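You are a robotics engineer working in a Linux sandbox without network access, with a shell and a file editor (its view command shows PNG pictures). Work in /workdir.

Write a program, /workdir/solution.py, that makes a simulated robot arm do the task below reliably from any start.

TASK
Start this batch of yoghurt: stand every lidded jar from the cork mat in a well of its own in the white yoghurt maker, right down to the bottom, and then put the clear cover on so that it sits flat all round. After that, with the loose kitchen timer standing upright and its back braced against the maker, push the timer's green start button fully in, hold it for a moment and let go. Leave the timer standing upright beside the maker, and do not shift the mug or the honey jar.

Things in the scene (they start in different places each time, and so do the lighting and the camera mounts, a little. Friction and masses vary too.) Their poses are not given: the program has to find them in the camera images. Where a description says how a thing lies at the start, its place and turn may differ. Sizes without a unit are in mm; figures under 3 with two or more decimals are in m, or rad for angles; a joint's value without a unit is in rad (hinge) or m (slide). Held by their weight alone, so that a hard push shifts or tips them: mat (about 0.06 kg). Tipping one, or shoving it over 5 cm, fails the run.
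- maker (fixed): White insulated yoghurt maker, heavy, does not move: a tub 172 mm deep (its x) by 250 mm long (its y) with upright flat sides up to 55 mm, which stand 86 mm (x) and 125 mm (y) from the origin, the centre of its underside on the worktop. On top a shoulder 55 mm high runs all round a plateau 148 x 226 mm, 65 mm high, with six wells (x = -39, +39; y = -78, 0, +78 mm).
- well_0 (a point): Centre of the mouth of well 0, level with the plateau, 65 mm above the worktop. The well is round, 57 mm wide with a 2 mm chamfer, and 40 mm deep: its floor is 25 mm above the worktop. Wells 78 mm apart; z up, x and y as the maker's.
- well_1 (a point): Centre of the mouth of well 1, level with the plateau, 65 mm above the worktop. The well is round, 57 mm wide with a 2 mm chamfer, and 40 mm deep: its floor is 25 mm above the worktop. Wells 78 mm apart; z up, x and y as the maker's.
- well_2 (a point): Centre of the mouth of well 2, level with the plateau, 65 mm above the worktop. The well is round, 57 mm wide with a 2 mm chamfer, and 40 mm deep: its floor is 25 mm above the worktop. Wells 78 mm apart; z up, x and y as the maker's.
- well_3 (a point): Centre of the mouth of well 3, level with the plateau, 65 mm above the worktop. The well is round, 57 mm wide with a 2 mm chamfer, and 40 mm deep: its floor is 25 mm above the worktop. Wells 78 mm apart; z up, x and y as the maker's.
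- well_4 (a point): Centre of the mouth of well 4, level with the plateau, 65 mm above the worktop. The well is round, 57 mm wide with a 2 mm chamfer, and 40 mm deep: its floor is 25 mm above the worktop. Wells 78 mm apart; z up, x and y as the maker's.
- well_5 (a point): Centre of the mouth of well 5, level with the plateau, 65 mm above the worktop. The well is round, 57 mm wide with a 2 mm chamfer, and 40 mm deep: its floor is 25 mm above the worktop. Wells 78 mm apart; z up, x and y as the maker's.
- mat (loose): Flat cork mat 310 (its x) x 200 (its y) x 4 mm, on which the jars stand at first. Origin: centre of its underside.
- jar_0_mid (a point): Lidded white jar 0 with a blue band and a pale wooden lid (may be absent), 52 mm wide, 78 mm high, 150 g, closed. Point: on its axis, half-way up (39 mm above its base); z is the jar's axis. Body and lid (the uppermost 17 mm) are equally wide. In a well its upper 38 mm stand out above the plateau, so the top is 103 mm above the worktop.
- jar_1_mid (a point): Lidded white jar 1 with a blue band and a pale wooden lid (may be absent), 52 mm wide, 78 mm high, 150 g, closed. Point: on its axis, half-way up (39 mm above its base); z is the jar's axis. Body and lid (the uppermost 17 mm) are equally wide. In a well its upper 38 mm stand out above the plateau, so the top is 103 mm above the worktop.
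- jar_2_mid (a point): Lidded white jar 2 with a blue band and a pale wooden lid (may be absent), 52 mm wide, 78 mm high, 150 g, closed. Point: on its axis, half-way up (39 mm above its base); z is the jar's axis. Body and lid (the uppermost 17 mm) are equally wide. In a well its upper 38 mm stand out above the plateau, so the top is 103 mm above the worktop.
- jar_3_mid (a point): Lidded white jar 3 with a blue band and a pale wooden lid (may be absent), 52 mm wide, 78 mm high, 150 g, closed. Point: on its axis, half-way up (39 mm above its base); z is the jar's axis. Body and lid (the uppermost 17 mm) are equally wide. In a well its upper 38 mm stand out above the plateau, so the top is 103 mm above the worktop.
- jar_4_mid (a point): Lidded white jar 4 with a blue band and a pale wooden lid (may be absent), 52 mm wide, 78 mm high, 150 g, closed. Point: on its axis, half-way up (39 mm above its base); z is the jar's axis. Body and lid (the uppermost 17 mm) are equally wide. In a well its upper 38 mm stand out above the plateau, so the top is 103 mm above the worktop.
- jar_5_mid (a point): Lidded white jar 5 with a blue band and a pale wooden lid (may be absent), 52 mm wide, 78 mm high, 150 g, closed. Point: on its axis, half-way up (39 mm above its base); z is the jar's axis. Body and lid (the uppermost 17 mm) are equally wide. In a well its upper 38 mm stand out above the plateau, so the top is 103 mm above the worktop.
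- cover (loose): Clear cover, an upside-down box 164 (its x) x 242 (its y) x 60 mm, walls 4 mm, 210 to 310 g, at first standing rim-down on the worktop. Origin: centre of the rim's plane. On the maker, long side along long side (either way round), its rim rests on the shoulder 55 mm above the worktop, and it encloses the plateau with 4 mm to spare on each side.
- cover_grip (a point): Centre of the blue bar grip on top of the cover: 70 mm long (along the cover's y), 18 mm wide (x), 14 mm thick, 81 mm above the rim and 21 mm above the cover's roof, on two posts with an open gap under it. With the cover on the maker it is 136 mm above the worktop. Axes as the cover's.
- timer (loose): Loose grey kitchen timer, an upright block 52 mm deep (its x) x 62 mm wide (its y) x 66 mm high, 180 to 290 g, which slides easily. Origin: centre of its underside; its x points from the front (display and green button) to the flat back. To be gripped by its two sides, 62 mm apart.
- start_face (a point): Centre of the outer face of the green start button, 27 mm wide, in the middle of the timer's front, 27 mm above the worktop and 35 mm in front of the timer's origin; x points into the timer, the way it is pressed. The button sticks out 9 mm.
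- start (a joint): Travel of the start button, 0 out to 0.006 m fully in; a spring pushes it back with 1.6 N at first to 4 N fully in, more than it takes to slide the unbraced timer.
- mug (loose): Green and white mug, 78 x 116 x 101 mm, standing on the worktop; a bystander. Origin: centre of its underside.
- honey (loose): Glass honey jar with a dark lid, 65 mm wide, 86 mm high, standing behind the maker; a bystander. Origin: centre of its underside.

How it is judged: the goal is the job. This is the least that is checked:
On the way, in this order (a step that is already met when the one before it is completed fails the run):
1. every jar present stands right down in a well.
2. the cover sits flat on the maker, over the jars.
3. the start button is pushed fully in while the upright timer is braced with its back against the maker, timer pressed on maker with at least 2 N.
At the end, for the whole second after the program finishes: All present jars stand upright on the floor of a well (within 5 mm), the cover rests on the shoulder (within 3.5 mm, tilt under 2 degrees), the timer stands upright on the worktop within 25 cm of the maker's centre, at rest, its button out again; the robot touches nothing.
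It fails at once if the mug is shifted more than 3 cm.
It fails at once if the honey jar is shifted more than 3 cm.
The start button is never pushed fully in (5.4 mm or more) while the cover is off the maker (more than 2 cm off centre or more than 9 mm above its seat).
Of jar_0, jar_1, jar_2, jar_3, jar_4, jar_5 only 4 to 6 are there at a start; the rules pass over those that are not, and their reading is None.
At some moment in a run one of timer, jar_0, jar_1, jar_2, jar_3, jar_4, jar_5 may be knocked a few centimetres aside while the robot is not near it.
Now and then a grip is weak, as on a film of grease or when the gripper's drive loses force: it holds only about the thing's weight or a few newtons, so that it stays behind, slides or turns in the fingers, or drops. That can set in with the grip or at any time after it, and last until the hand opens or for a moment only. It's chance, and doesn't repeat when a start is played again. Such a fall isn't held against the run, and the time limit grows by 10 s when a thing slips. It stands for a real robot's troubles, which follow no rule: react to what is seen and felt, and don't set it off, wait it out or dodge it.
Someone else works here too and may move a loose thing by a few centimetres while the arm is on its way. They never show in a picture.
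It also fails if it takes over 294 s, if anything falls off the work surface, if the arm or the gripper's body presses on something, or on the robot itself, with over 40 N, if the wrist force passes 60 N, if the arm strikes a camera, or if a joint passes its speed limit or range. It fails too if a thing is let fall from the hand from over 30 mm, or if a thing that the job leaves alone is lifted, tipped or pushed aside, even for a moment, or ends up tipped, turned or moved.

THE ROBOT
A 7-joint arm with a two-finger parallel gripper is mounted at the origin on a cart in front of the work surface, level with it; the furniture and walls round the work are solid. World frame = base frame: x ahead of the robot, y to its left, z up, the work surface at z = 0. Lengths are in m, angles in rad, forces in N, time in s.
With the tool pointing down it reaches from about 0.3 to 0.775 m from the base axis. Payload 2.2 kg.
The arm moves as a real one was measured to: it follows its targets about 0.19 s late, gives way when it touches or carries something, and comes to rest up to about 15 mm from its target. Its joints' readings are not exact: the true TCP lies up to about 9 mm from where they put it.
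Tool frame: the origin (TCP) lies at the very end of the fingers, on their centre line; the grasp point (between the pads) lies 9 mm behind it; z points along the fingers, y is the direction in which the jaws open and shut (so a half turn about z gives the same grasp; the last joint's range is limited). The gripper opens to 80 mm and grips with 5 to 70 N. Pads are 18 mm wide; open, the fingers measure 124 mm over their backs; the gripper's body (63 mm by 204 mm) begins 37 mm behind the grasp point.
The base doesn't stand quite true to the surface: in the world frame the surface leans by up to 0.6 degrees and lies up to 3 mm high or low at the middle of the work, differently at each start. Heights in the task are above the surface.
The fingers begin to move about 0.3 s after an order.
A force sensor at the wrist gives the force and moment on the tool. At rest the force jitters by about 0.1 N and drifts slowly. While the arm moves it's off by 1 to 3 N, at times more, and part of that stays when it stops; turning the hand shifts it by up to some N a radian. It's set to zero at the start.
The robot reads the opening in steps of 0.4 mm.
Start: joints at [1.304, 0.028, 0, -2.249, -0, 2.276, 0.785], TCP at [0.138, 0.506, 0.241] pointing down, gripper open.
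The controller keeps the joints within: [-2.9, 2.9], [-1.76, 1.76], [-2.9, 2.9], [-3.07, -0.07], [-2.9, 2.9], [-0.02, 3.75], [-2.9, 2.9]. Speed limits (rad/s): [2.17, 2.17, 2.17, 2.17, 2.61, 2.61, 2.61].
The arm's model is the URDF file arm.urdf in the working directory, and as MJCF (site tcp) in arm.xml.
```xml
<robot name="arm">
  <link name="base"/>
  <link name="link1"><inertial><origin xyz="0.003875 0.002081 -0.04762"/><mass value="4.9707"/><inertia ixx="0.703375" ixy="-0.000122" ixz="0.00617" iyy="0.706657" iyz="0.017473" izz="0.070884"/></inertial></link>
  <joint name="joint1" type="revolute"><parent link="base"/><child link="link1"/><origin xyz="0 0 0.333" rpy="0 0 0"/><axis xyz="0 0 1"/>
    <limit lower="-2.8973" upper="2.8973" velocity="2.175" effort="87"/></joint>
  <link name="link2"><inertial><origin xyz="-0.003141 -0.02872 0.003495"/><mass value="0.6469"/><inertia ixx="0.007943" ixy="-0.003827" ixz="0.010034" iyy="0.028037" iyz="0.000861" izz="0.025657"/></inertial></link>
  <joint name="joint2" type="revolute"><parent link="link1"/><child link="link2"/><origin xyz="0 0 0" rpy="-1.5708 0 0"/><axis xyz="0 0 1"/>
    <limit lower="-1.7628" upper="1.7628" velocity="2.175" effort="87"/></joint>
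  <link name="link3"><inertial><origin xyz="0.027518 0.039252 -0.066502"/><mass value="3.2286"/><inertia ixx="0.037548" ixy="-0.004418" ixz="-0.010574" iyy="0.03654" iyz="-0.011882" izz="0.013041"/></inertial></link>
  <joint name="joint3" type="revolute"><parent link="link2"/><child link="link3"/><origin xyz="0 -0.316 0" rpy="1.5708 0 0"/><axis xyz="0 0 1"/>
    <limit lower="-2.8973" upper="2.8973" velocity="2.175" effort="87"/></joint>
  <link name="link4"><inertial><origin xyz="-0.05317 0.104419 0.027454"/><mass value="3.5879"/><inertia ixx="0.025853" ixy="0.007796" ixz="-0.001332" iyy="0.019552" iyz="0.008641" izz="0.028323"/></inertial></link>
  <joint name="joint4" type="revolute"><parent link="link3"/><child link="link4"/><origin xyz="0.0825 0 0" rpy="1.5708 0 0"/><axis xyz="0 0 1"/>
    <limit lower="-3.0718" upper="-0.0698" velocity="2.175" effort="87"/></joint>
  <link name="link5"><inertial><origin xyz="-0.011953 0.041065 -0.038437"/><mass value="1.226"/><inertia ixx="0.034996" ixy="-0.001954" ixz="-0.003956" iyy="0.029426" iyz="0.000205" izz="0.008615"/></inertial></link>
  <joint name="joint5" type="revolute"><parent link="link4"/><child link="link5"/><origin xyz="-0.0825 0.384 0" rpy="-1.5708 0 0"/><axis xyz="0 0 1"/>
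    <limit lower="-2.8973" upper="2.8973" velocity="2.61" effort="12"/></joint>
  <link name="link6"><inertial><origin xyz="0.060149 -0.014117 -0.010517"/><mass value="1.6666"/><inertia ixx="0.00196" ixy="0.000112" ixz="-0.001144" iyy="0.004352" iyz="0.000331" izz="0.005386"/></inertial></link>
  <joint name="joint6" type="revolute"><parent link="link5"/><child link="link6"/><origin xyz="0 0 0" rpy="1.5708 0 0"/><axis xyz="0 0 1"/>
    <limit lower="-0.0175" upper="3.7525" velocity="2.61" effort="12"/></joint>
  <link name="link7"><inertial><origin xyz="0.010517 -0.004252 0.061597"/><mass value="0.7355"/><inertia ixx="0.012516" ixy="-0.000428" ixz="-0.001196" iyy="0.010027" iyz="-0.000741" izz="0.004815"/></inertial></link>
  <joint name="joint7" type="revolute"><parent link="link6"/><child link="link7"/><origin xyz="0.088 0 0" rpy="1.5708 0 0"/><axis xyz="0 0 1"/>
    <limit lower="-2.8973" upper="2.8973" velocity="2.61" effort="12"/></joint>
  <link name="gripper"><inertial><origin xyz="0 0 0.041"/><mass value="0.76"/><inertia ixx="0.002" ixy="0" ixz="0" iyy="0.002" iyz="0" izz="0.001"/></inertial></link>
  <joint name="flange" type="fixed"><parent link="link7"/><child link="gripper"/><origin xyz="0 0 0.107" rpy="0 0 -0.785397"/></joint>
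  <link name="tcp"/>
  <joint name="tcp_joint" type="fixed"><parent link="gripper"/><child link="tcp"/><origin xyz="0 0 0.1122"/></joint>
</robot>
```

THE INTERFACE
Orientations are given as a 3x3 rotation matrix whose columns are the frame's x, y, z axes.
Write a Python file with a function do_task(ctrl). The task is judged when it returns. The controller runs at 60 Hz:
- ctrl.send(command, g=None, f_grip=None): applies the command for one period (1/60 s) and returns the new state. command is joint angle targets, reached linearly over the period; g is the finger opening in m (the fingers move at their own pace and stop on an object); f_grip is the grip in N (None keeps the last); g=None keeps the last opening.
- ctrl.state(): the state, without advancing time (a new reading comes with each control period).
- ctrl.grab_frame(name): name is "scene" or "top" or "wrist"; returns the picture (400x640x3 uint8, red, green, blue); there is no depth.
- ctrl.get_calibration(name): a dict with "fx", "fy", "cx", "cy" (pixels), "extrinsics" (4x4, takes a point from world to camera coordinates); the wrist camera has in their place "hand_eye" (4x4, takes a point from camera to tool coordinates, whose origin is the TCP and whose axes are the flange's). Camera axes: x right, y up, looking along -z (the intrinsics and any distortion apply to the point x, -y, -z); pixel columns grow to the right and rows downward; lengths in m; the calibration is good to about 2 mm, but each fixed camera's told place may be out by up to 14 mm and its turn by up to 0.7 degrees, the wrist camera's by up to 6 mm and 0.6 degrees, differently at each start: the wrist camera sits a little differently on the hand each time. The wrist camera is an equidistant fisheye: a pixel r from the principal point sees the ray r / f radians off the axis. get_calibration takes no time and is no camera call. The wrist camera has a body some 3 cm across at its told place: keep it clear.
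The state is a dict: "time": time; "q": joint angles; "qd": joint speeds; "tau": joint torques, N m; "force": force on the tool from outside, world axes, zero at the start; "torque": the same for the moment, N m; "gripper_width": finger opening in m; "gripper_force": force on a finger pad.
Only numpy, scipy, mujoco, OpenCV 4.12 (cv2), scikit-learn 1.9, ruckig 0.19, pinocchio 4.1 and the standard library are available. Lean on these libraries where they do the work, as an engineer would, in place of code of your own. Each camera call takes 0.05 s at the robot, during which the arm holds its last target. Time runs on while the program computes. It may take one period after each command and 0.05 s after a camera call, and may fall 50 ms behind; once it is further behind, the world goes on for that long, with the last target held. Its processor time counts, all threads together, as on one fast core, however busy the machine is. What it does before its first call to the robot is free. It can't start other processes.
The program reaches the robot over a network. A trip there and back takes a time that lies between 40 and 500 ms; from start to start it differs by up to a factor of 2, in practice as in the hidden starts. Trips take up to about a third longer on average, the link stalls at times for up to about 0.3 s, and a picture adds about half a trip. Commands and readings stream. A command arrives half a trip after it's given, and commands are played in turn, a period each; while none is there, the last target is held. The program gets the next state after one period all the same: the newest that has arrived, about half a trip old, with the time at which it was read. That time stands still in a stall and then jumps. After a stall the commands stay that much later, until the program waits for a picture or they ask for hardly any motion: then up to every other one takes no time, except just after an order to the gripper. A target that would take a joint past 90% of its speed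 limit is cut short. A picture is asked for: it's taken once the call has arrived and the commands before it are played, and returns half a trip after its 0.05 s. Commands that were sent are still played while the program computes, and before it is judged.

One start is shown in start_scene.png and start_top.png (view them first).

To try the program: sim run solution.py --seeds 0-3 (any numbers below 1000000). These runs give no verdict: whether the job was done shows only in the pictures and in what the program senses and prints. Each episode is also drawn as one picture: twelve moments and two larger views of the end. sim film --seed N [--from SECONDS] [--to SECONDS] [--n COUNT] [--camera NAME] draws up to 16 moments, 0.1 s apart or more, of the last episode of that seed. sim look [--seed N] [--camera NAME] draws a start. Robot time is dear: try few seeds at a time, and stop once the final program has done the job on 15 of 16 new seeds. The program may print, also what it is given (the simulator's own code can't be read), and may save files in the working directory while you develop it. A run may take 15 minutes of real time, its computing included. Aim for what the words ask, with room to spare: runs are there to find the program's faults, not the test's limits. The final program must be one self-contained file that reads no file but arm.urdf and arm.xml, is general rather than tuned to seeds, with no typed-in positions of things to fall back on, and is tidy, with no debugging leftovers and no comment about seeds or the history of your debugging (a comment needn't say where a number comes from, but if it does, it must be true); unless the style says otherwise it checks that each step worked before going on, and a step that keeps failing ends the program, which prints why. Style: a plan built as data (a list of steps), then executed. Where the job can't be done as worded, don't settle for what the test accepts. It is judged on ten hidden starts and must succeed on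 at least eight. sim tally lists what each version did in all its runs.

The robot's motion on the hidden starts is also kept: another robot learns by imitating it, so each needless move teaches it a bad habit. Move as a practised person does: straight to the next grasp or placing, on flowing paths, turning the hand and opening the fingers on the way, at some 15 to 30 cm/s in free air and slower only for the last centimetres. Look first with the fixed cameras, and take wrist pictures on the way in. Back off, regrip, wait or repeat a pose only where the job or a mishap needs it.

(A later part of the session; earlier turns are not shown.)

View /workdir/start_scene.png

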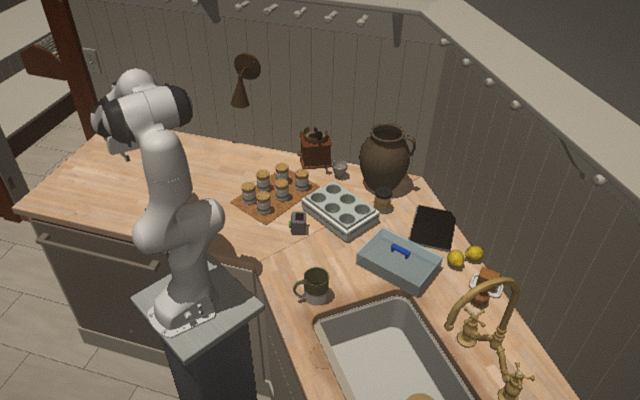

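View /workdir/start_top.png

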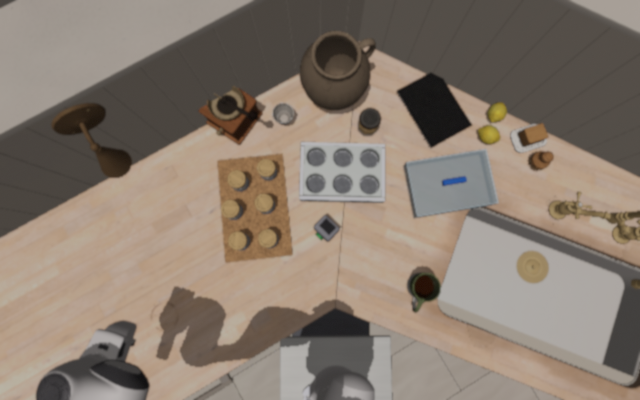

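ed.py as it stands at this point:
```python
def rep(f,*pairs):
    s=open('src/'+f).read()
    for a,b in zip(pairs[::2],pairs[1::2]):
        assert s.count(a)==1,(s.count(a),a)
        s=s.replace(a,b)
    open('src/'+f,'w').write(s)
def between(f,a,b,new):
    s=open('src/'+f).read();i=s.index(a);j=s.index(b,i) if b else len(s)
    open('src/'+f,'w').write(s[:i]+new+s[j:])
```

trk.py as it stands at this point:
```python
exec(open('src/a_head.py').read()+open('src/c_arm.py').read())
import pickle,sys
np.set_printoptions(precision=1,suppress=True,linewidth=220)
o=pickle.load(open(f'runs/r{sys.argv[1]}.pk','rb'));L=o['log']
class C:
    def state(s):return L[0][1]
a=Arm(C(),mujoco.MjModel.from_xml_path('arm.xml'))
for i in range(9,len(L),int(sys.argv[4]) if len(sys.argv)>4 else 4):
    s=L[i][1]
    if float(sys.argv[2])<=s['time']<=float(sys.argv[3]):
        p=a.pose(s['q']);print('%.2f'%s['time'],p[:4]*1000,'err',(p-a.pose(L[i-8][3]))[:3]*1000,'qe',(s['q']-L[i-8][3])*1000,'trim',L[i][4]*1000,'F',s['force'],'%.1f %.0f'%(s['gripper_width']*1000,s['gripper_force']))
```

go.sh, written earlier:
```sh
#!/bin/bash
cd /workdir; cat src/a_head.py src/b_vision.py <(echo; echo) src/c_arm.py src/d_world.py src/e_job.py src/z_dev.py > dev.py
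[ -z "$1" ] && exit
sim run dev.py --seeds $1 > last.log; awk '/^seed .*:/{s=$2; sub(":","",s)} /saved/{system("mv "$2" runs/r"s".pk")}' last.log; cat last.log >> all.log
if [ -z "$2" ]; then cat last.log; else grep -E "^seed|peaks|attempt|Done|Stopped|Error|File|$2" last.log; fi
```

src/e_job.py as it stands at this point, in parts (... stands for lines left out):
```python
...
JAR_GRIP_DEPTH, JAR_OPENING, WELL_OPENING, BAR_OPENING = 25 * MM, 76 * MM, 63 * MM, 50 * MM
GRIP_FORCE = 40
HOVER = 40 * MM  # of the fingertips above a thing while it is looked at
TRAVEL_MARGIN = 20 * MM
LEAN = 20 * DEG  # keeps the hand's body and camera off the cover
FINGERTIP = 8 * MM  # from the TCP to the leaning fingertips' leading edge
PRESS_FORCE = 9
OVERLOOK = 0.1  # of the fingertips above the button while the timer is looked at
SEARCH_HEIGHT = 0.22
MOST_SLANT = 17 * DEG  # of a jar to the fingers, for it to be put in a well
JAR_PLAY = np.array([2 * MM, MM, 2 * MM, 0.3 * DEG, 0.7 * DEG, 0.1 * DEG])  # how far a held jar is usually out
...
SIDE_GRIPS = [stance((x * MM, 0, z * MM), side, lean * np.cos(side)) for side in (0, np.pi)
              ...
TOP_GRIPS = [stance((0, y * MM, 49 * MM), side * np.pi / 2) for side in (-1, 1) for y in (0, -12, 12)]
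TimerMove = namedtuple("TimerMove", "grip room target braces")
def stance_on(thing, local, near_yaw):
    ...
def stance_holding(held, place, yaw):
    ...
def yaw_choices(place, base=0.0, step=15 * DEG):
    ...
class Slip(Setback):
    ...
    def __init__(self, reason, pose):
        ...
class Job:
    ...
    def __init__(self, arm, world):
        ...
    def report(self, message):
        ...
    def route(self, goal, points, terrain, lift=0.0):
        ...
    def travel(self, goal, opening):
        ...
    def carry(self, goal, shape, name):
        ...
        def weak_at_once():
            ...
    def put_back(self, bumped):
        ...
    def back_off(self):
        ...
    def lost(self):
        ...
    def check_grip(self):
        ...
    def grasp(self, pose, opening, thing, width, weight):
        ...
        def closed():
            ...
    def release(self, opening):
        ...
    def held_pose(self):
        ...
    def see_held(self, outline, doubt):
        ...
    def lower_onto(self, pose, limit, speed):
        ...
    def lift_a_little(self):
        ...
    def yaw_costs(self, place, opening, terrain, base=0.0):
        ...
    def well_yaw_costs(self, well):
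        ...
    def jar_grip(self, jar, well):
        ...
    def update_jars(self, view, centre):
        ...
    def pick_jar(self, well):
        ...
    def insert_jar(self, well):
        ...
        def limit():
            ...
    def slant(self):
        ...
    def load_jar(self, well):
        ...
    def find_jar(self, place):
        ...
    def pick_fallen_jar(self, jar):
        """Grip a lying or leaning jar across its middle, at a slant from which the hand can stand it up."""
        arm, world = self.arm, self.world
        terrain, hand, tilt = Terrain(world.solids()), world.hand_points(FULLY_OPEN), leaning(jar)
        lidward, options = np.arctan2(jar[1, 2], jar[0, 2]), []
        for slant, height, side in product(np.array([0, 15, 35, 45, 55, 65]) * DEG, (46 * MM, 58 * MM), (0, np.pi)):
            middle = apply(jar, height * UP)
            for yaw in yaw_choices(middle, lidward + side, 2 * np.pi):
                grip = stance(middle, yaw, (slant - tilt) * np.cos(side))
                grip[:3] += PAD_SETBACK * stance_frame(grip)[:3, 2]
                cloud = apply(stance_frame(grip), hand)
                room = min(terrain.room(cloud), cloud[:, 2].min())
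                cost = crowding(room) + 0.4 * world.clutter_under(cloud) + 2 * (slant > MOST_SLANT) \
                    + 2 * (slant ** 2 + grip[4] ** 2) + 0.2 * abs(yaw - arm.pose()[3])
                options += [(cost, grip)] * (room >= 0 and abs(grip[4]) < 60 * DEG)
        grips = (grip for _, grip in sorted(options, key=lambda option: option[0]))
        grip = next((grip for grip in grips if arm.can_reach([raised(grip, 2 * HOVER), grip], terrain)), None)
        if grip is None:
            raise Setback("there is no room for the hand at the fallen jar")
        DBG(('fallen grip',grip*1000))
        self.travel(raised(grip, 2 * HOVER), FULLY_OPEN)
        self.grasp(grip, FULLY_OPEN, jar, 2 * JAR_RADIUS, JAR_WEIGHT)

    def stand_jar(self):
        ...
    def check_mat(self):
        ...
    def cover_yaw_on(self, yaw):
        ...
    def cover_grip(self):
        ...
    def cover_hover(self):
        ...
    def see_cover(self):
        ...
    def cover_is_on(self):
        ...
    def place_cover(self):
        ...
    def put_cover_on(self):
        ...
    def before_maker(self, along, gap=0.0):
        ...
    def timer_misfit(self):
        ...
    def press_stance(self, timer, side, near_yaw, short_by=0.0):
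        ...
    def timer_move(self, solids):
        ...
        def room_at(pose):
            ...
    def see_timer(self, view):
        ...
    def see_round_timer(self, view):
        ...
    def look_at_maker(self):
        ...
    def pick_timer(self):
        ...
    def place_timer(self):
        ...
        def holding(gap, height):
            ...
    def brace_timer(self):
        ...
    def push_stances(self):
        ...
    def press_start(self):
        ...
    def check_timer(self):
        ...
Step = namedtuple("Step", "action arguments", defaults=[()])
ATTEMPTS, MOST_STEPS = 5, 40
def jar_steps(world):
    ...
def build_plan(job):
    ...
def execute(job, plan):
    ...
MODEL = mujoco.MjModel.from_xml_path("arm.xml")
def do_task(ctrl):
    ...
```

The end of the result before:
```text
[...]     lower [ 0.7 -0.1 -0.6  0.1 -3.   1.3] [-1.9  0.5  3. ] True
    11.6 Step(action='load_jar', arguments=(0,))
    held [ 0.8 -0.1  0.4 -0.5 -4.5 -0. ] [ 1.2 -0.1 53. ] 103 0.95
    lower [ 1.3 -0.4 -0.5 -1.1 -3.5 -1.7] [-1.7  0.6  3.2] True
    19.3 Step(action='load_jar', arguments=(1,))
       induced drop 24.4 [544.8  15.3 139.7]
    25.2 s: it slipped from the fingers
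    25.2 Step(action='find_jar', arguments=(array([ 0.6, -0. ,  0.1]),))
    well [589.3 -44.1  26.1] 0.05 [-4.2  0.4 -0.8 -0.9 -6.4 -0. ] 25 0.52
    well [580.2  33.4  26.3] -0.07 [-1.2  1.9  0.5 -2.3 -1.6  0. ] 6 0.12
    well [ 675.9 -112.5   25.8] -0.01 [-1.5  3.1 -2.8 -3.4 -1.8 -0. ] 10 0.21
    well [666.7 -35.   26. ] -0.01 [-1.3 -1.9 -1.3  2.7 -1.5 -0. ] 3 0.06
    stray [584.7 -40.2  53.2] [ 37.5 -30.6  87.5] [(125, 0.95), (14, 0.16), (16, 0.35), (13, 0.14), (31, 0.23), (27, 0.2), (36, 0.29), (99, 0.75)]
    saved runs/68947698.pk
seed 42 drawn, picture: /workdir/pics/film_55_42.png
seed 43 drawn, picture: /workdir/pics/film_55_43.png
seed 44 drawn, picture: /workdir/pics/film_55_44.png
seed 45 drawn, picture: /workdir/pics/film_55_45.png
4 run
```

```bash
cd /workdir && python - <<'E'
from ed import *
rep('e_job.py','''                options += [(cost, grip)] * (room >= 0 and abs(grip[4]) < 60 * DEG)
''','''                if room >= 0 and abs(grip[4]) < 60 * DEG:
                    options.append((cost, grip))
''')
E
EXTRA=src/y_drop.py ./go.sh 42,43,44,45 | grep -vE "^    (jar|  kf|maker|timer|grasp|well) "
```

```text
seed 42: stopped at 56.25 s: the arm or the gripper's body pressed on something with over 40 N (arm wrist2 on mill_c7) (56.25 s, 1.7 s of it while the program computed)
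  peaks (forces smoothed over 0.04 s; joint_speed as a share of its limit): {'wrist_N': 6.39, 'joint_speed': 0.71}; upsets: ['jar_1 knocked at 32.0 s']
  printed:
    late/early 0.01 True 0.015 True
    0.4 Step(action='load_jar', arguments=(3,))
       induced drop 5.7 [603.   15.7 139.5]
    6.4 s: it slipped from the fingers
    6.4 Step(action='find_jar', arguments=(array([ 0.6, -0.1,  0.1]),))
    stray [594.8 -96.2  72.5] [ -1.3   1.  100. ] [(21, 0.18), (24, 0.19), (31, 0.24), (29, 0.22), (23, 0.17), (22, 0.17), (40, 0.3), (112, 0.85)]
    7.9 Step(action='load_jar', arguments=(3,))
    held [ 0.8 -0.8 -0.4  7.5 20.4 -0. ] [ 0.5 -0.8 52.3] 101 0.94
    lower [ 1.5  0.1  0.8 -0.1  1.5 -4.1] [-1.1  0.4  3.3] True
    13.8 Step(action='load_jar', arguments=(4,))
    held [ 0.5  0.   0.1 -1.   5.4 -0. ] [ 0.6  0.  53.2] 102 0.94
    lower [ 0.7 -0.3 -0.  -1.1  0.3 -2.4] [-0.9 -0.   3.2] True
    21.1 Step(action='load_jar', arguments=(5,))
       induced drop 26.1 [587.6  32.2 142.1]
    held [-0.  -0.1  0.1 -1.5 -1.2 -0. ] [ 0.3 -0.1 54.4] 105 0.97
    lower [ 0.8  1.3 47.8  0.8 -1.3 -2.2] [0.2 0.6 0.2] True
    27.0 s: it slipped from the fingers
    27.0 Step(action='find_jar', arguments=(array([0.6, 0. , 0.1]),))
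    28.2 Step(action='load_jar', arguments=(5,))
    28.2 Step(action='load_jar', arguments=(0,))
       induced drop 31.7 [441.  107.6 133.8]
    32.4 s: it slipped from the fingers
    32.4 Step(action='find_jar', arguments=(array([ 0.5, -0. ,  0.1]),))
    stray [571.6 213.4   5. ] [  0.2   1.2 100. ] [(110, 0.87), (123, 0.93), (110, 0.87), (116, 0.88), (111, 0.84), (24, 0.18), (39, 0.3), (41, 0.31)]
    33.6 Step(action='load_jar', arguments=(0,))
    held [ 0.2  0.1  0.8 -1.3  5.3  0. ] [ 0.4  0.1 55. ] 104 0.96
    lower [ 1.4 -0.4 -1.7 -0.6 -3.4 -0.4] [-1.4  0.4  3. ] True
    41.5 Step(action='load_jar', arguments=(1,))
    44.0 s: the jar is not where it stood
    44.0 Step(action='find_jar', arguments=(array([0.5, 0.3, 0. ]),))
    stray [431.6  32.4  25.8] [-99.9  -4.5   1.8] [(32, 0.24), (26, 0.23), (110, 0.83), (45, 0.34), (24, 0.29), (28, 0.21), (17, 0.13), (23, 0.17)]
    fallen grip [ 390.7   30.6   19.2 3186.2 -593.2    0. ]
    50.9 Step(action='load_jar', arguments=(1,))
    saved runs/75502260.pk
seed 43: ran (94.29 s, 3.84 s of it while the program computed)
  peaks (forces smoothed over 0.04 s; joint_speed as a share of its limit): {'wrist_N': 16.29, 'joint_speed': 0.64}; upsets: ['jar_3 knocked at 35.7 s']
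  printed:
    late/early 0.015 False 0.01 True
    0.5 Step(action='look_at_maker', arguments=())
    4.1 Step(action='brace_timer', arguments=())
    held [ 0.2 -0.1 -0.5 -1.7 -1.8  3. ] [-7.5 -0.1 41.6] 108 1.0
    11.1 Step(action='load_jar', arguments=(5,))
       induced drop 15.5 [578.  224.2 116.6]
    16.3 s: it slipped from the fingers
    16.3 Step(action='find_jar', arguments=(array([0.6, 0.1, 0.1]),))
    stray [591.5 181.6  24. ] [-7.3 99.7 -0.9] [(96, 0.77), (91, 0.69), (95, 0.77), (79, 0.6), (79, 0.6), (44, 0.37), (78, 0.59), (35, 0.29)]
    fallen grip [ 588.4  223.6   15.4 1644.1 -445.2    0. ]
    22.1 Step(action='load_jar', arguments=(5,))
    held [ 21.2  -0.6  10.6   0.  444.3   0.4] [-19.8  -0.6  23. ] 17 0.77
    lower [ 0.3  0.7 11.4 -4.7  1.9  5.1] [-1.6 -1.2  4.8] True
    held [-0.6  0.2  0.2 -4.   1.3  0. ] [-0.8  0.2 53.2] 102 0.94
    lower [ 0.2 -0.3 -0.3 -0.9 -0.4 -1. ] [-1.5 -0.3  3.5] True
    38.6 Step(action='load_jar', arguments=(0,))
    40.9 s: the jar is not where it stood
    40.9 Step(action='load_jar', arguments=(0,))
    held [-0.2  0.1  0.5 -3.2  2.8  0. ] [-0.2  0.1 53.3] 103 0.95
    lower [-0.7  0.2 -0.6  0.3  0.  -0.8] [-1.6 -0.1  4.2] True
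    47.6 Step(action='load_jar', arguments=(1,))
    53.0 s: the grip is weak
    53.0 Step(action='load_jar', arguments=(1,))
       induced drop 53.0 [529.4 381.8  61.6]
    held [-0.1  0.  -0.  -2.   5.8  0. ] [-0.9  0.  53.6] 103 0.95
    lower [ 1.5 -0.7 -1.7  0.7  2.6 -4.3] [-0.7 -0.1  3.1] True
    59.9 Step(action='load_jar', arguments=(2,))
       induced drop 64.9 [514.5 144.3 140.4]
    65.8 s: it slipped from the fingers
    65.8 Step(action='find_jar', arguments=(array([0.6, 0.1, 0.1]),))
    67.1 Step(action='load_jar', arguments=(2,))
    67.1 Step(action='check_mat', arguments=())
    69.3 Step(action='put_cover_on', arguments=())
    cover [ 593.  -353.8    2.5] [-0.2 -0.2  1.9] 177 1.0
    seat [ -15.6 -363.4  -54.8    0.2   -0.2  -94.2]
       induced drop 71.8 [ 572.1 -222.9  195.2]
    72.5 s: put_cover_on, attempt 1: it slipped from the fingers
    72.5 Step(action='put_cover_on', arguments=())
    cover [ 578.1 -152.3   46.4] [21.  -0.4  3.8] 159 0.82
    cover [ 578.1 -154.2   45.7] [21.  -0.3  3.8] 219 1.0
    seat [ -30.5 -163.8  -11.6  369.9   21.5  -60.7]
    held [ -0.3   0.8   0.  -13.2  -3.6   1.2] [25.   0.8 66.7] 134 0.99
    lower [ 0.4  0.1 -1.  -1.2 -3.  -2.6] [-0.8  0.1  4.1] True
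    cover [608.5   9.8  56.4] [-0.1 -0.2  7.6] 213 1.0
    seat [-0.1  0.2 -0.8  1.5 -1.4  5. ]
    83.8 Step(action='press_start', arguments=())
    press gap 3.822249839453895 -60.613549347796805 1.265732879448846
    press 10.92605693486106 6.961904285627908 [ 10.3   2.3  -0.5  -0.8 -13.6  -1.2]
    92.5 Step(action='check_timer', arguments=())
    final gap -0.24881965278988893 0.29248524130600084
    Done after 93 s.
    saved runs/67708633.pk
seed 44: ran (125.12 s, 4.28 s of it while the program computed)
  peaks (forces smoothed over 0.04 s; joint_speed as a share of its limit): {'wrist_N': 40.28, 'joint_speed': 0.58}; upsets: ['jar_4 knocked at 38.9 s']
  printed:
    late/early 0.015 True 0.015 True
    0.5 Step(action='load_jar', arguments=(4,))
       induced drop 6.2 [621.5 156.1 139.7]
    6.9 s: it slipped from the fingers
    6.9 Step(action='find_jar', arguments=(array([0.7, 0.1, 0.1]),))
    stray [639.8 108.2  85.6] [ 56.9 -78.2  25.4] [(116, 0.88), (68, 0.52), (23, 0.17), (114, 0.86), (64, 0.48), (46, 0.35), (29, 0.26), (64, 0.48)]
    fallen grip [ 664.2   74.7   88.9 2199.8  354.2    0. ]
    11.4 Step(action='load_jar', arguments=(4,))
    16.9 s: load_jar, attempt 1: the jar ran into something
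    16.9 Step(action='load_jar', arguments=(4,))
    18.8 s: load_jar, attempt 2: the jar ran into something
    18.8 Step(action='load_jar', arguments=(4,))
    held [ -2.   -0.1   6.5   3.5 -23.8  -0.5] [36.1 -0.1 24.4] 64 0.75
    lower [ 0.3 -0.2 -2.5 -0.9 -0.1 -0. ] [-1.9 -0.4  1.5] True
    held [  1.3  -0.1  -0.   -0.3 -29.6  -0. ] [ 1.6 -0.1 53.4] 101 0.93
    lower [ 1.3  0.2 -0.7  0.7 -2.5  2.1] [-1.6  0.1  2.8] True
    31.4 Step(action='load_jar', arguments=(5,))
    held [ 0.2 -0.3 -0.7  1.8 -5.5  0. ] [ 1.3 -0.3 51.9] 104 0.96
    lower [ 1.2  0.2 -0.1  1.2 -2.5 -2.6] [-1.7 -0.   3.1] True
    39.0 Step(action='load_jar', arguments=(0,))
    41.1 s: the jar is not where it stood
    41.1 Step(action='find_jar', arguments=(array([0.4, 0.3, 0. ]),))
    stray [628.1 317.9  17.8] [-82.  -27.1 -50.4] [(41, 0.41), (18, 0.31), (11, 0.17), (18, 0.14), (15, 0.13), (27, 0.2), (34, 0.26), (15, 0.14)]
    stray [422.5 377.3  -0.3] [-6.7 18.5 98. ] [(126, 0.95), (28, 0.21), (126, 0.95), (126, 0.95), (20, 0.15), (126, 0.95), (15, 0.11), (49, 0.37)]
    fallen grip [ 419.2  386.3   47.8 1919.2 -197.9    0. ]
    46.7 Step(action='load_jar', arguments=(0,))
       induced drop 48.1 [523.9 116.6 135.9]
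    held [ 25.9   1.9   9.8 -31.9 586.7  -7. ] [25.7  1.9 59.3] 115 0.91
    49.4 s: load_jar, attempt 1: the jar has turned in the fingers
    49.4 Step(action='load_jar', arguments=(0,))
    held [ 2.7  0.4 -1.6 -8.6 37.6  0.7] [28.5  2.3 57.7] 108 0.85
    lower [ 0.4  1.4 -2.7 -1.5  3.1 -3.4] [-0.6  0.8  1.8] True
    held [-0.  -0.   1.4 -2.7 -2.7 -0. ] [-0.4 -0.  54.9] 101 0.94
    lower [ 0.2  0.  -1.  -0.6 -0.  -1.6] [-1.4  0.9  3.3] True
    62.0 Step(action='load_jar', arguments=(1,))
       induced drop 66.8 [534.3 196.  128.9]
    67.5 s: it slipped from the fingers
    67.5 Step(action='find_jar', arguments=(array([0.6, 0.1, 0.1]),))
    stray [564.3 105.1  76.8] [ 11.  -95.   29.3] [(111, 0.84), (111, 0.84), (68, 0.52), (30, 0.34), (39, 0.3), (24, 0.23), (52, 0.58), (40, 0.38)]
    fallen grip [ 570.5   51.3   84.9 1685.6  138.9    0. ]
    71.8 Step(action='load_jar', arguments=(1,))
    held [ 0.2 -0.1  1.6 -4.8  0.5  1.2] [53.  -0.1 17.6] 75 0.74
    lower [ 0.2  0.3 -4.1  2.7 -0.6  0.2] [-2.3  0.7  3. ] True
    held [-0.  -0.3 -0.2  1.8 -6.9  0. ] [ 0.3 -0.3 53.2] 105 0.97
    lower [ 0.5  0.2 -0.2 -0.2 -1.1 -1.4] [-1.8 -0.   3. ] True
    87.4 Step(action='load_jar', arguments=(2,))
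    held [ 0.5 -0.3 -0.6  1.4 -6.8  0. ] [ 1.2 -0.3 52.5] 105 0.97
    lower [ 0.6  0.3 -0.5 -0.3 -1.1 -1.3] [-1.8 -0.1  2.9] True
    95.2 Step(action='check_mat', arguments=())
    97.7 Step(action='put_cover_on', arguments=())
    cover [ 595.6 -362.3    1. ] [-0.3 -0.3 -3.2] 211 1.0
    seat [ -24.3 -374.2  -52.6    1.9   -3.9 -229.3]
       induced drop 100.0 [ 565.6 -265.8  166.4]
    100.7 s: put_cover_on, attempt 1: it slipped from the fingers
    100.7 Step(action='put_cover_on', arguments=())
    cover [ 554.5 -179.4   54. ] [24.7  0.8  6.2] 188 0.69
    seat [ -65.4 -191.4    0.5  433.2   53.7  -62. ]
    held [-0.4  0.4  0.8 -6.6  8.1  0.5] [29.   0.4 65.1] 149 0.88
    lower [-0.3  1.4 -1.1 -1.3 -3.1 -1.7] [-2.6  1.   4.1] True
    cover [620.5   7.3  52.4] [-0.5 -0.2 10.1] 226 1.0
    seat [ 0.6 -4.6 -1.1 -2.  -2.5  1.6]
    110.4 Step(action='brace_timer', arguments=())
    held [ 1.   0.2 -0.2 -7.9  0.8  2.8] [-14.5   0.2  35.8] 104 1.0
    118.0 Step(action='press_start', arguments=())
    press gap 0.1746285878221343 -59.88747856089545 -0.5932782955348359
    press 11.471250016717732 7.946251082446204 [  7.7   1.5  -0.9  -2.9 -14.3  -0.4]
    123.3 Step(action='check_timer', arguments=())
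    final gap -0.3661240871926097 0.12927075728419088
    Done after 124 s.
    saved runs/68959151.pk
seed 45: ran (45.89 s, 2.88 s of it while the program computed)
  peaks (forces smoothed over 0.04 s; joint_speed as a share of its limit): {'wrist_N': 20.09, 'joint_speed': 0.54}; upsets: ['timer knocked at 41.7 s']
  printed:
    late/early 0.015 True 0.015 True
    0.6 Step(action='load_jar', arguments=(5,))
       induced drop 6.0 [655.1  50.  139.6]
    held [  0.8  -0.1   0.8  -1.8 -17.7  -0. ] [ 1.  -0.1 54.4] 103 0.94
    lower [-0.2  6.1 51.7  5.  -5.5 -4.7] [-5.4  2.5 14.5] True
    held [ 3.5  0.6 12.5 -7.5 53.8 -0.2] [ 4.5  0.5 66.9] 113 0.94
    8.7 s: load_jar, attempt 1: the jar caught on the well's rim
    8.7 Step(action='load_jar', arguments=(5,))
    held [ -3.3   0.    0.4  -1.2 -43.1   0. ] [ 1.2  0.5 67.3] 114 0.96
    lower [ 0.4 -0.8 -0.2 -0.4 -2.2  2.4] [-1.   1.1  2.8] True
    11.6 Step(action='load_jar', arguments=(0,))
    held [ 0.7 -0.1  1.3 -0.9 -1.3 -0. ] [ 0.9 -0.1 53.8] 103 0.95
    lower [ 0.3  0.2 -1.5 -0.8 -0.6 -0.2] [-2.5  0.8  5. ] True
    19.0 Step(action='load_jar', arguments=(1,))
       induced drop 23.4 [430.1 167.5 103.6]
    24.1 s: it slipped from the fingers
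    24.1 Step(action='find_jar', arguments=(array([0.5, 0.1, 0.1]),))
    stray [561.9  28.5  63.3] [-27.9  95.7   8.3] [(26, 0.2), (33, 0.25), (22, 0.17), (31, 0.23), (28, 0.21), (26, 0.2), (8, 0.12), (36, 0.27)]
    stray [491.4 108.2   0.8] [  0.4  -0.1 100. ] [(120, 0.91), (56, 0.42), (34, 0.26), (25, 0.19), (32, 0.24), (29, 0.22), (34, 0.26), (30, 0.23)]
    26.8 Step(action='load_jar', arguments=(1,))
    held [ 0.4 -0.   0.2 -2.1 -0.   0. ] [ 0.6 -0.  53. ] 101 0.94
    lower [ 0.6  0.2 -0.4 -0.7 -1.8 -2.1] [-1.5  0.3  3.2] True
    33.5 Step(action='load_jar', arguments=(2,))
       induced drop 37.9 [498.1 255.4  94.1]
    38.6 s: it slipped from the fingers
    38.6 Step(action='find_jar', arguments=(array([0.5, 0.1, 0.1]),))
    stray [534.5 154.3  26.1] [ 11.3 -99.4   1.1] [(113, 0.86), (70, 0.53), (113, 0.86), (52, 0.39), (82, 0.62), (59, 0.45), (33, 0.25), (50, 0.38)]
    40.0 s: find_jar, attempt 1: there is no room for the hand at the fallen jar
    40.0 Step(action='find_jar', arguments=(array([0.5, 0.1, 0.1]),))
    stray [534.8 153.9  26.4] [ 11.1 -99.4   1.2] [(112, 0.85), (112, 0.85), (72, 0.55), (52, 0.39), (41, 0.31), (56, 0.42), (34, 0.26), (73, 0.55)]
    41.0 s: find_jar, attempt 2: there is no room for the hand at the fallen jar
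    41.0 Step(action='find_jar', arguments=(array([0.5, 0.1, 0.1]),))
    stray [534.6 154.4  26.2] [ 11.2 -99.4   1.1] [(111, 0.84), (111, 0.84), (70, 0.53), (50, 0.38), (31, 0.23), (32, 0.24), (27, 0.2), (71, 0.54)]
    42.0 s: find_jar, attempt 3: there is no room for the hand at the fallen jar
    42.0 Step(action='find_jar', arguments=(array([0.5, 0.1, 0.1]),))
    stray [534.7 154.3  26.1] [ 11.1 -99.4   1.3] [(112, 0.85), (112, 0.85), (80, 0.61), (51, 0.39), (49, 0.37), (55, 0.42), (40, 0.3), (72, 0.55)]
    43.0 s: find_jar, attempt 4: there is no room for the hand at the fallen jar
    43.0 Step(action='find_jar', arguments=(array([0.5, 0.1, 0.1]),))
    stray [534.6 154.2  25.9] [ 11.1 -99.4   1.3] [(112, 0.85), (112, 0.85), (80, 0.61), (49, 0.37), (49, 0.37), (59, 0.45), (77, 0.58), (41, 0.31)]
    44.1 s: find_jar, attempt 5: there is no room for the hand at the fallen jar
    Stopped: find_jar keeps failing.
    saved runs/68947698.pk
seed 42 drawn, picture: /workdir/pics/film_59_42.png
seed 43 drawn, picture: /workdir/pics/film_59_43.png
seed 44 drawn, picture: /workdir/pics/film_59_44.png
seed 45 drawn, picture: /workdir/pics/film_59_45.png
4 run
mv: cannot stat 'runs/75502260.pk': No such file or directory
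```

```bash
cd /workdir && sim film --seed 44 --from 11 --to 22 --n 16 --camera scene; sim film --seed 42 --from 47 --to 56.2 --n 12 --camera scene; python trk.py 44 14.5 19.5 6 | sed 's/qe.*F/F/'
```

View /workdir/pics/film_59_45.png

```text
picture: /workdir/pics/part_1_44.png
picture: /workdir/pics/part_2_42.png
14.55 [ 461.8  234.5  148.3 2476.5] err [ 2.2 -2.2 -0.7] F [-0.2 -0.3 -2.3] 51.4 40
14.65 [ 454.1  240.3  148.3 2487. ] err [ 2.3 -2.6 -0.6] F [-0.2 -0.2 -1.6] 51.4 40
14.75 [ 446.2  246.4  148.2 2497.6] err [ 2.3 -2.8 -0.6] F [-0.4 -0.5 -0.8] 51.4 40
14.85 [ 438.3  252.5  147.9 2508.1] err [ 2.3 -2.9 -0.6] F [-0.9 -0.7 -1.5] 51.4 40
14.95 [ 430.5  258.7  147.5 2518.8] err [ 2.3 -2.9 -0.6] F [-0.9  0.  -1.9] 51.4 40
15.04 [ 423.4  264.4  147.  2528.4] err [ 3.  -3.4 -0.6] F [-0.2 -0.2 -2.1] 51.4 40
15.15 [ 414.8  271.   146.7 2539.6] err [ 2.3 -3.  -0.3] F [-0.5 -0.5 -1.7] 51.4 40
15.24 [ 407.7  276.6  146.6 2548.7] err [ 3.  -3.6  0.1] F [ 0.  -0.5 -0.3] 51.4 40
15.35 [ 399.6  283.3  145.8 2560.2] err [ 2.6 -3.1 -0.2] F [-0.1  0.2 -2.4] 51.4 40
15.45 [ 391.9  289.4  144.6 2571. ] err [ 2.8 -3.  -0.1] F [-0.9 -1.  -2.6] 51.4 40
15.54 [ 384.7  294.5  140.1 2581.3] err [ 2.8 -3.8  3. ] F [-0.5 -0.3 -0.6] 51.4 40
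15.65 [ 377.5  300.5  125.  2591.2] err [ 2.3 -3.   6.5] F [-15.3  -4.2  39.3] 51.4 40
15.75 [ 379.1  309.5  123.2 2571.3] err [10.   1.1 29.4] F [-7.2 -6.2 37.1] 51.4 40
15.84 [ 379.3  316.6  122.6 2558.5] err [12.7  6.2 39.6] F [-7.9 -6.9 38.5] 51.4 40
15.94 [ 376.   320.3  122.2 2566.5] err [ 9.2 10.2 37.9] F [-4.8 -2.1 22.1] 51.4 40
16.04 [ 374.9  318.   122.5 2567.5] err [ 7.3  9.  32.9] F [-0.9  0.3 13.8] 51.4 40
16.15 [ 375.7  314.8  123.4 2563.4] err [ 6.8  7.4 25.1] F [0.7 1.2 7.4] 51.4 40
16.25 [ 375.7  308.2  123.9 2568.6] err [ 5.4  2.8 15.9] F [-0.3 -0.5  1.3] 51.4 40
16.35 [ 373.7  302.3  124.5 2576.6] err [ 2.  -1.2  6.8] F [-1.2 -0.6 -2.2] 51.4 40
16.45 [ 372.9  299.2  127.3 2580.7] err [-0.1 -2.5 -0.3] F [-0.3 -0.8 -2.7] 51.4 40
16.55 [ 373.7  298.5  134.1 2581.2] err [-0.1 -2.2 -4.3] F [-0.9  0.1 -2.9] 51.4 40
16.64 [ 374.8  298.5  143.8 2580.3] err [ 0.8 -1.9 -6.2] F [-0.6 -0.5 -2.4] 51.4 40
16.75 [ 375.5  298.9  157.2 2579.3] err [ 1.5 -1.5 -4.4] F [-0.2  0.8 -1.1] 51.4 40
16.85 [ 375.6  299.1  167.8 2578.5] err [ 1.6 -1.3 -2.2] F [-0.7  0.1 -1.1] 51.4 40
17.01 [ 375.4  299.   173.6 2578.3] err [ 1.3 -1.4  0.5] F [-0.5  0.  -1.5] 51.4 40
17.10 [ 375.2  298.8  173.5 2578.8] err [ 1.2 -1.6  0. ] F [-0.6  0.  -1.7] 51.4 40
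17.21 [ 375.   298.6  173.2 2579.6] err [ 1.  -1.9  0.3] F [-0.7 -0.  -1.7] 51.4 40
17.31 [ 374.3  298.4  170.6 2581.6] err [ 0.8 -2.5  1.8] F [ 0.  -1.1 -0.1] 51.4 40
17.40 [ 373.4  299.5  162.6 2584.3] err [ 0.9 -2.7  3.9] F [-0.8 -0.1 -0.7] 51.4 40
17.51 [ 371.9  302.1  148.2 2589.6] err [ 0.9 -1.7  2.5] F [-0.6 -0.  -1.6] 51.4 40
17.60 [ 370.7  304.2  135.3 2594.1] err [ 1.1 -1.2  3. ] F [ 0.2  0.3 -1.7] 51.4 40
17.71 [ 369.6  307.   122.8 2597.3] err [ 1.4 -0.1  3.8] F [-8.7 -3.3 24.5] 51.4 40
17.81 [ 372.3  311.3  123.1 2582.6] err [ 5.5  2.5 17.4] F [-3.9 -2.3 16. ] 51.4 40
17.91 [ 373.2  314.6  122.5 2572.2] err [ 7.1  5.  23.4] F [-5.2 -3.8 22.7] 51.4 40
18.01 [ 371.9  316.5  122.8 2575.7] err [ 5.8  7.1 22.3] F [-2.2 -1.4 11.5] 51.4 40
18.11 [ 371.1  313.8  123.5 2578. ] err [ 4.9  4.8 17.6] F [-0.   1.1  1.3] 51.4 40
18.21 [ 368.7  308.7  124.4 2584.8] err [2.3 0.6 9.5] F [-0.9  0.4 -2.9] 51.4 40
18.31 [ 366.8  305.2  127.  2589.7] err [ 0.3 -2.2  2.1] F [-0.9 -0.6 -2.4] 51.4 40
18.41 [ 366.   305.2  132.9 2591.1] err [-0.6 -1.7 -2.8] F [-1.3  0.2 -3.1] 51.4 40
18.51 [ 366.4  305.9  142.7 2590.7] err [-0.2 -0.8 -4.6] F [-0.5  0.1 -2.7] 51.4 40
18.61 [ 367.2  306.4  154.7 2590. ] err [ 0.5 -0.3 -4.3] F [-1.2  0.1 -2.7] 51.4 40
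18.71 [ 367.6  306.5  165.6 2588.9] err [ 1.  -0.2 -2.4] F [-1.4 -0.5 -1.5] 51.4 40
18.86 [ 367.6  306.2  172.2 2588.7] err [ 0.9 -0.5  0.5] F [-0.5 -0.3 -1.6] 51.4 40
18.96 [ 367.3  305.9  172.2 2589.5] err [ 0.7 -0.8 -0. ] F [-0.8 -0.1 -2.1] 51.4 40
19.06 [ 367.   305.8  171.9 2590.6] err [ 0.4 -0.9  0.2] F [-0.7 -0.  -2.1] 51.4 40
19.16 [ 366.5  305.4  169.3 2592.4] err [ 0.  -1.7  1.8] F [-0.3 -0.2 -0.9] 51.4 40
19.26 [ 366.   306.2  160.  2594.6] err [-0.  -1.5  2.7] F [-0.8 -0.9 -1.5] 51.4 40
19.36 [ 365.7  307.7  146.4 2598.2] err [ 0.2 -0.8  2.3] F [-0.2  0.  -2.2] 51.4 40
19.43 [ 365.4  308.8  135.8 2601. ] err [ 0.4 -0.6  5.1] F [-0.2 -0.6 -1.7] 51.4 40
19.43 [ 365.4  308.8  135.8 2601. ] err [ 0.9 -1.5 18.6] F [-0.2 -0.6 -1.7] 51.4 40
```

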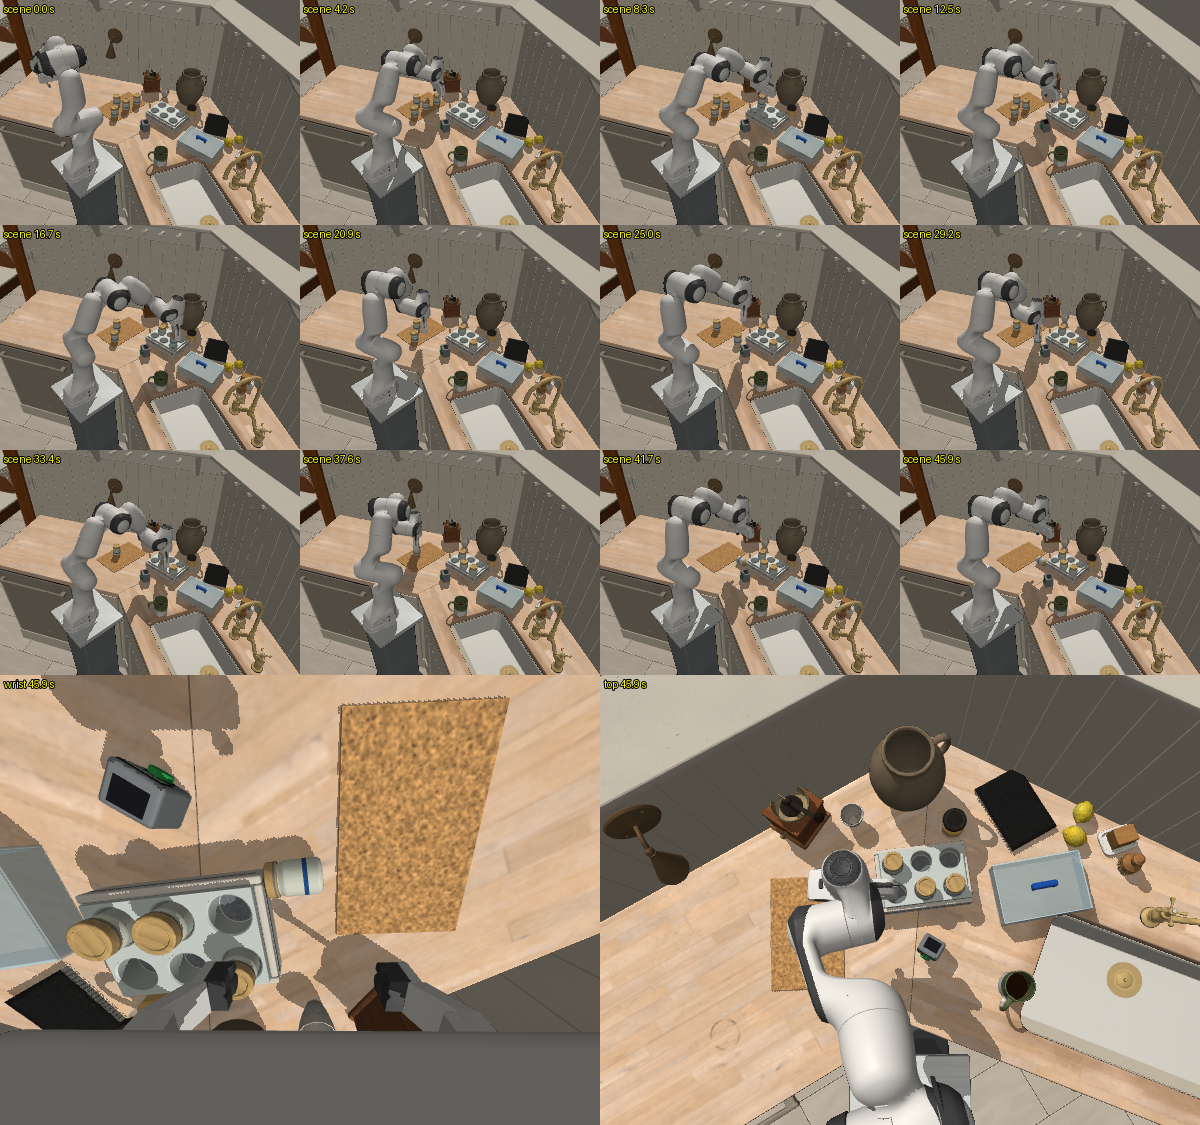

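View /workdir/pics/part_2_42.png

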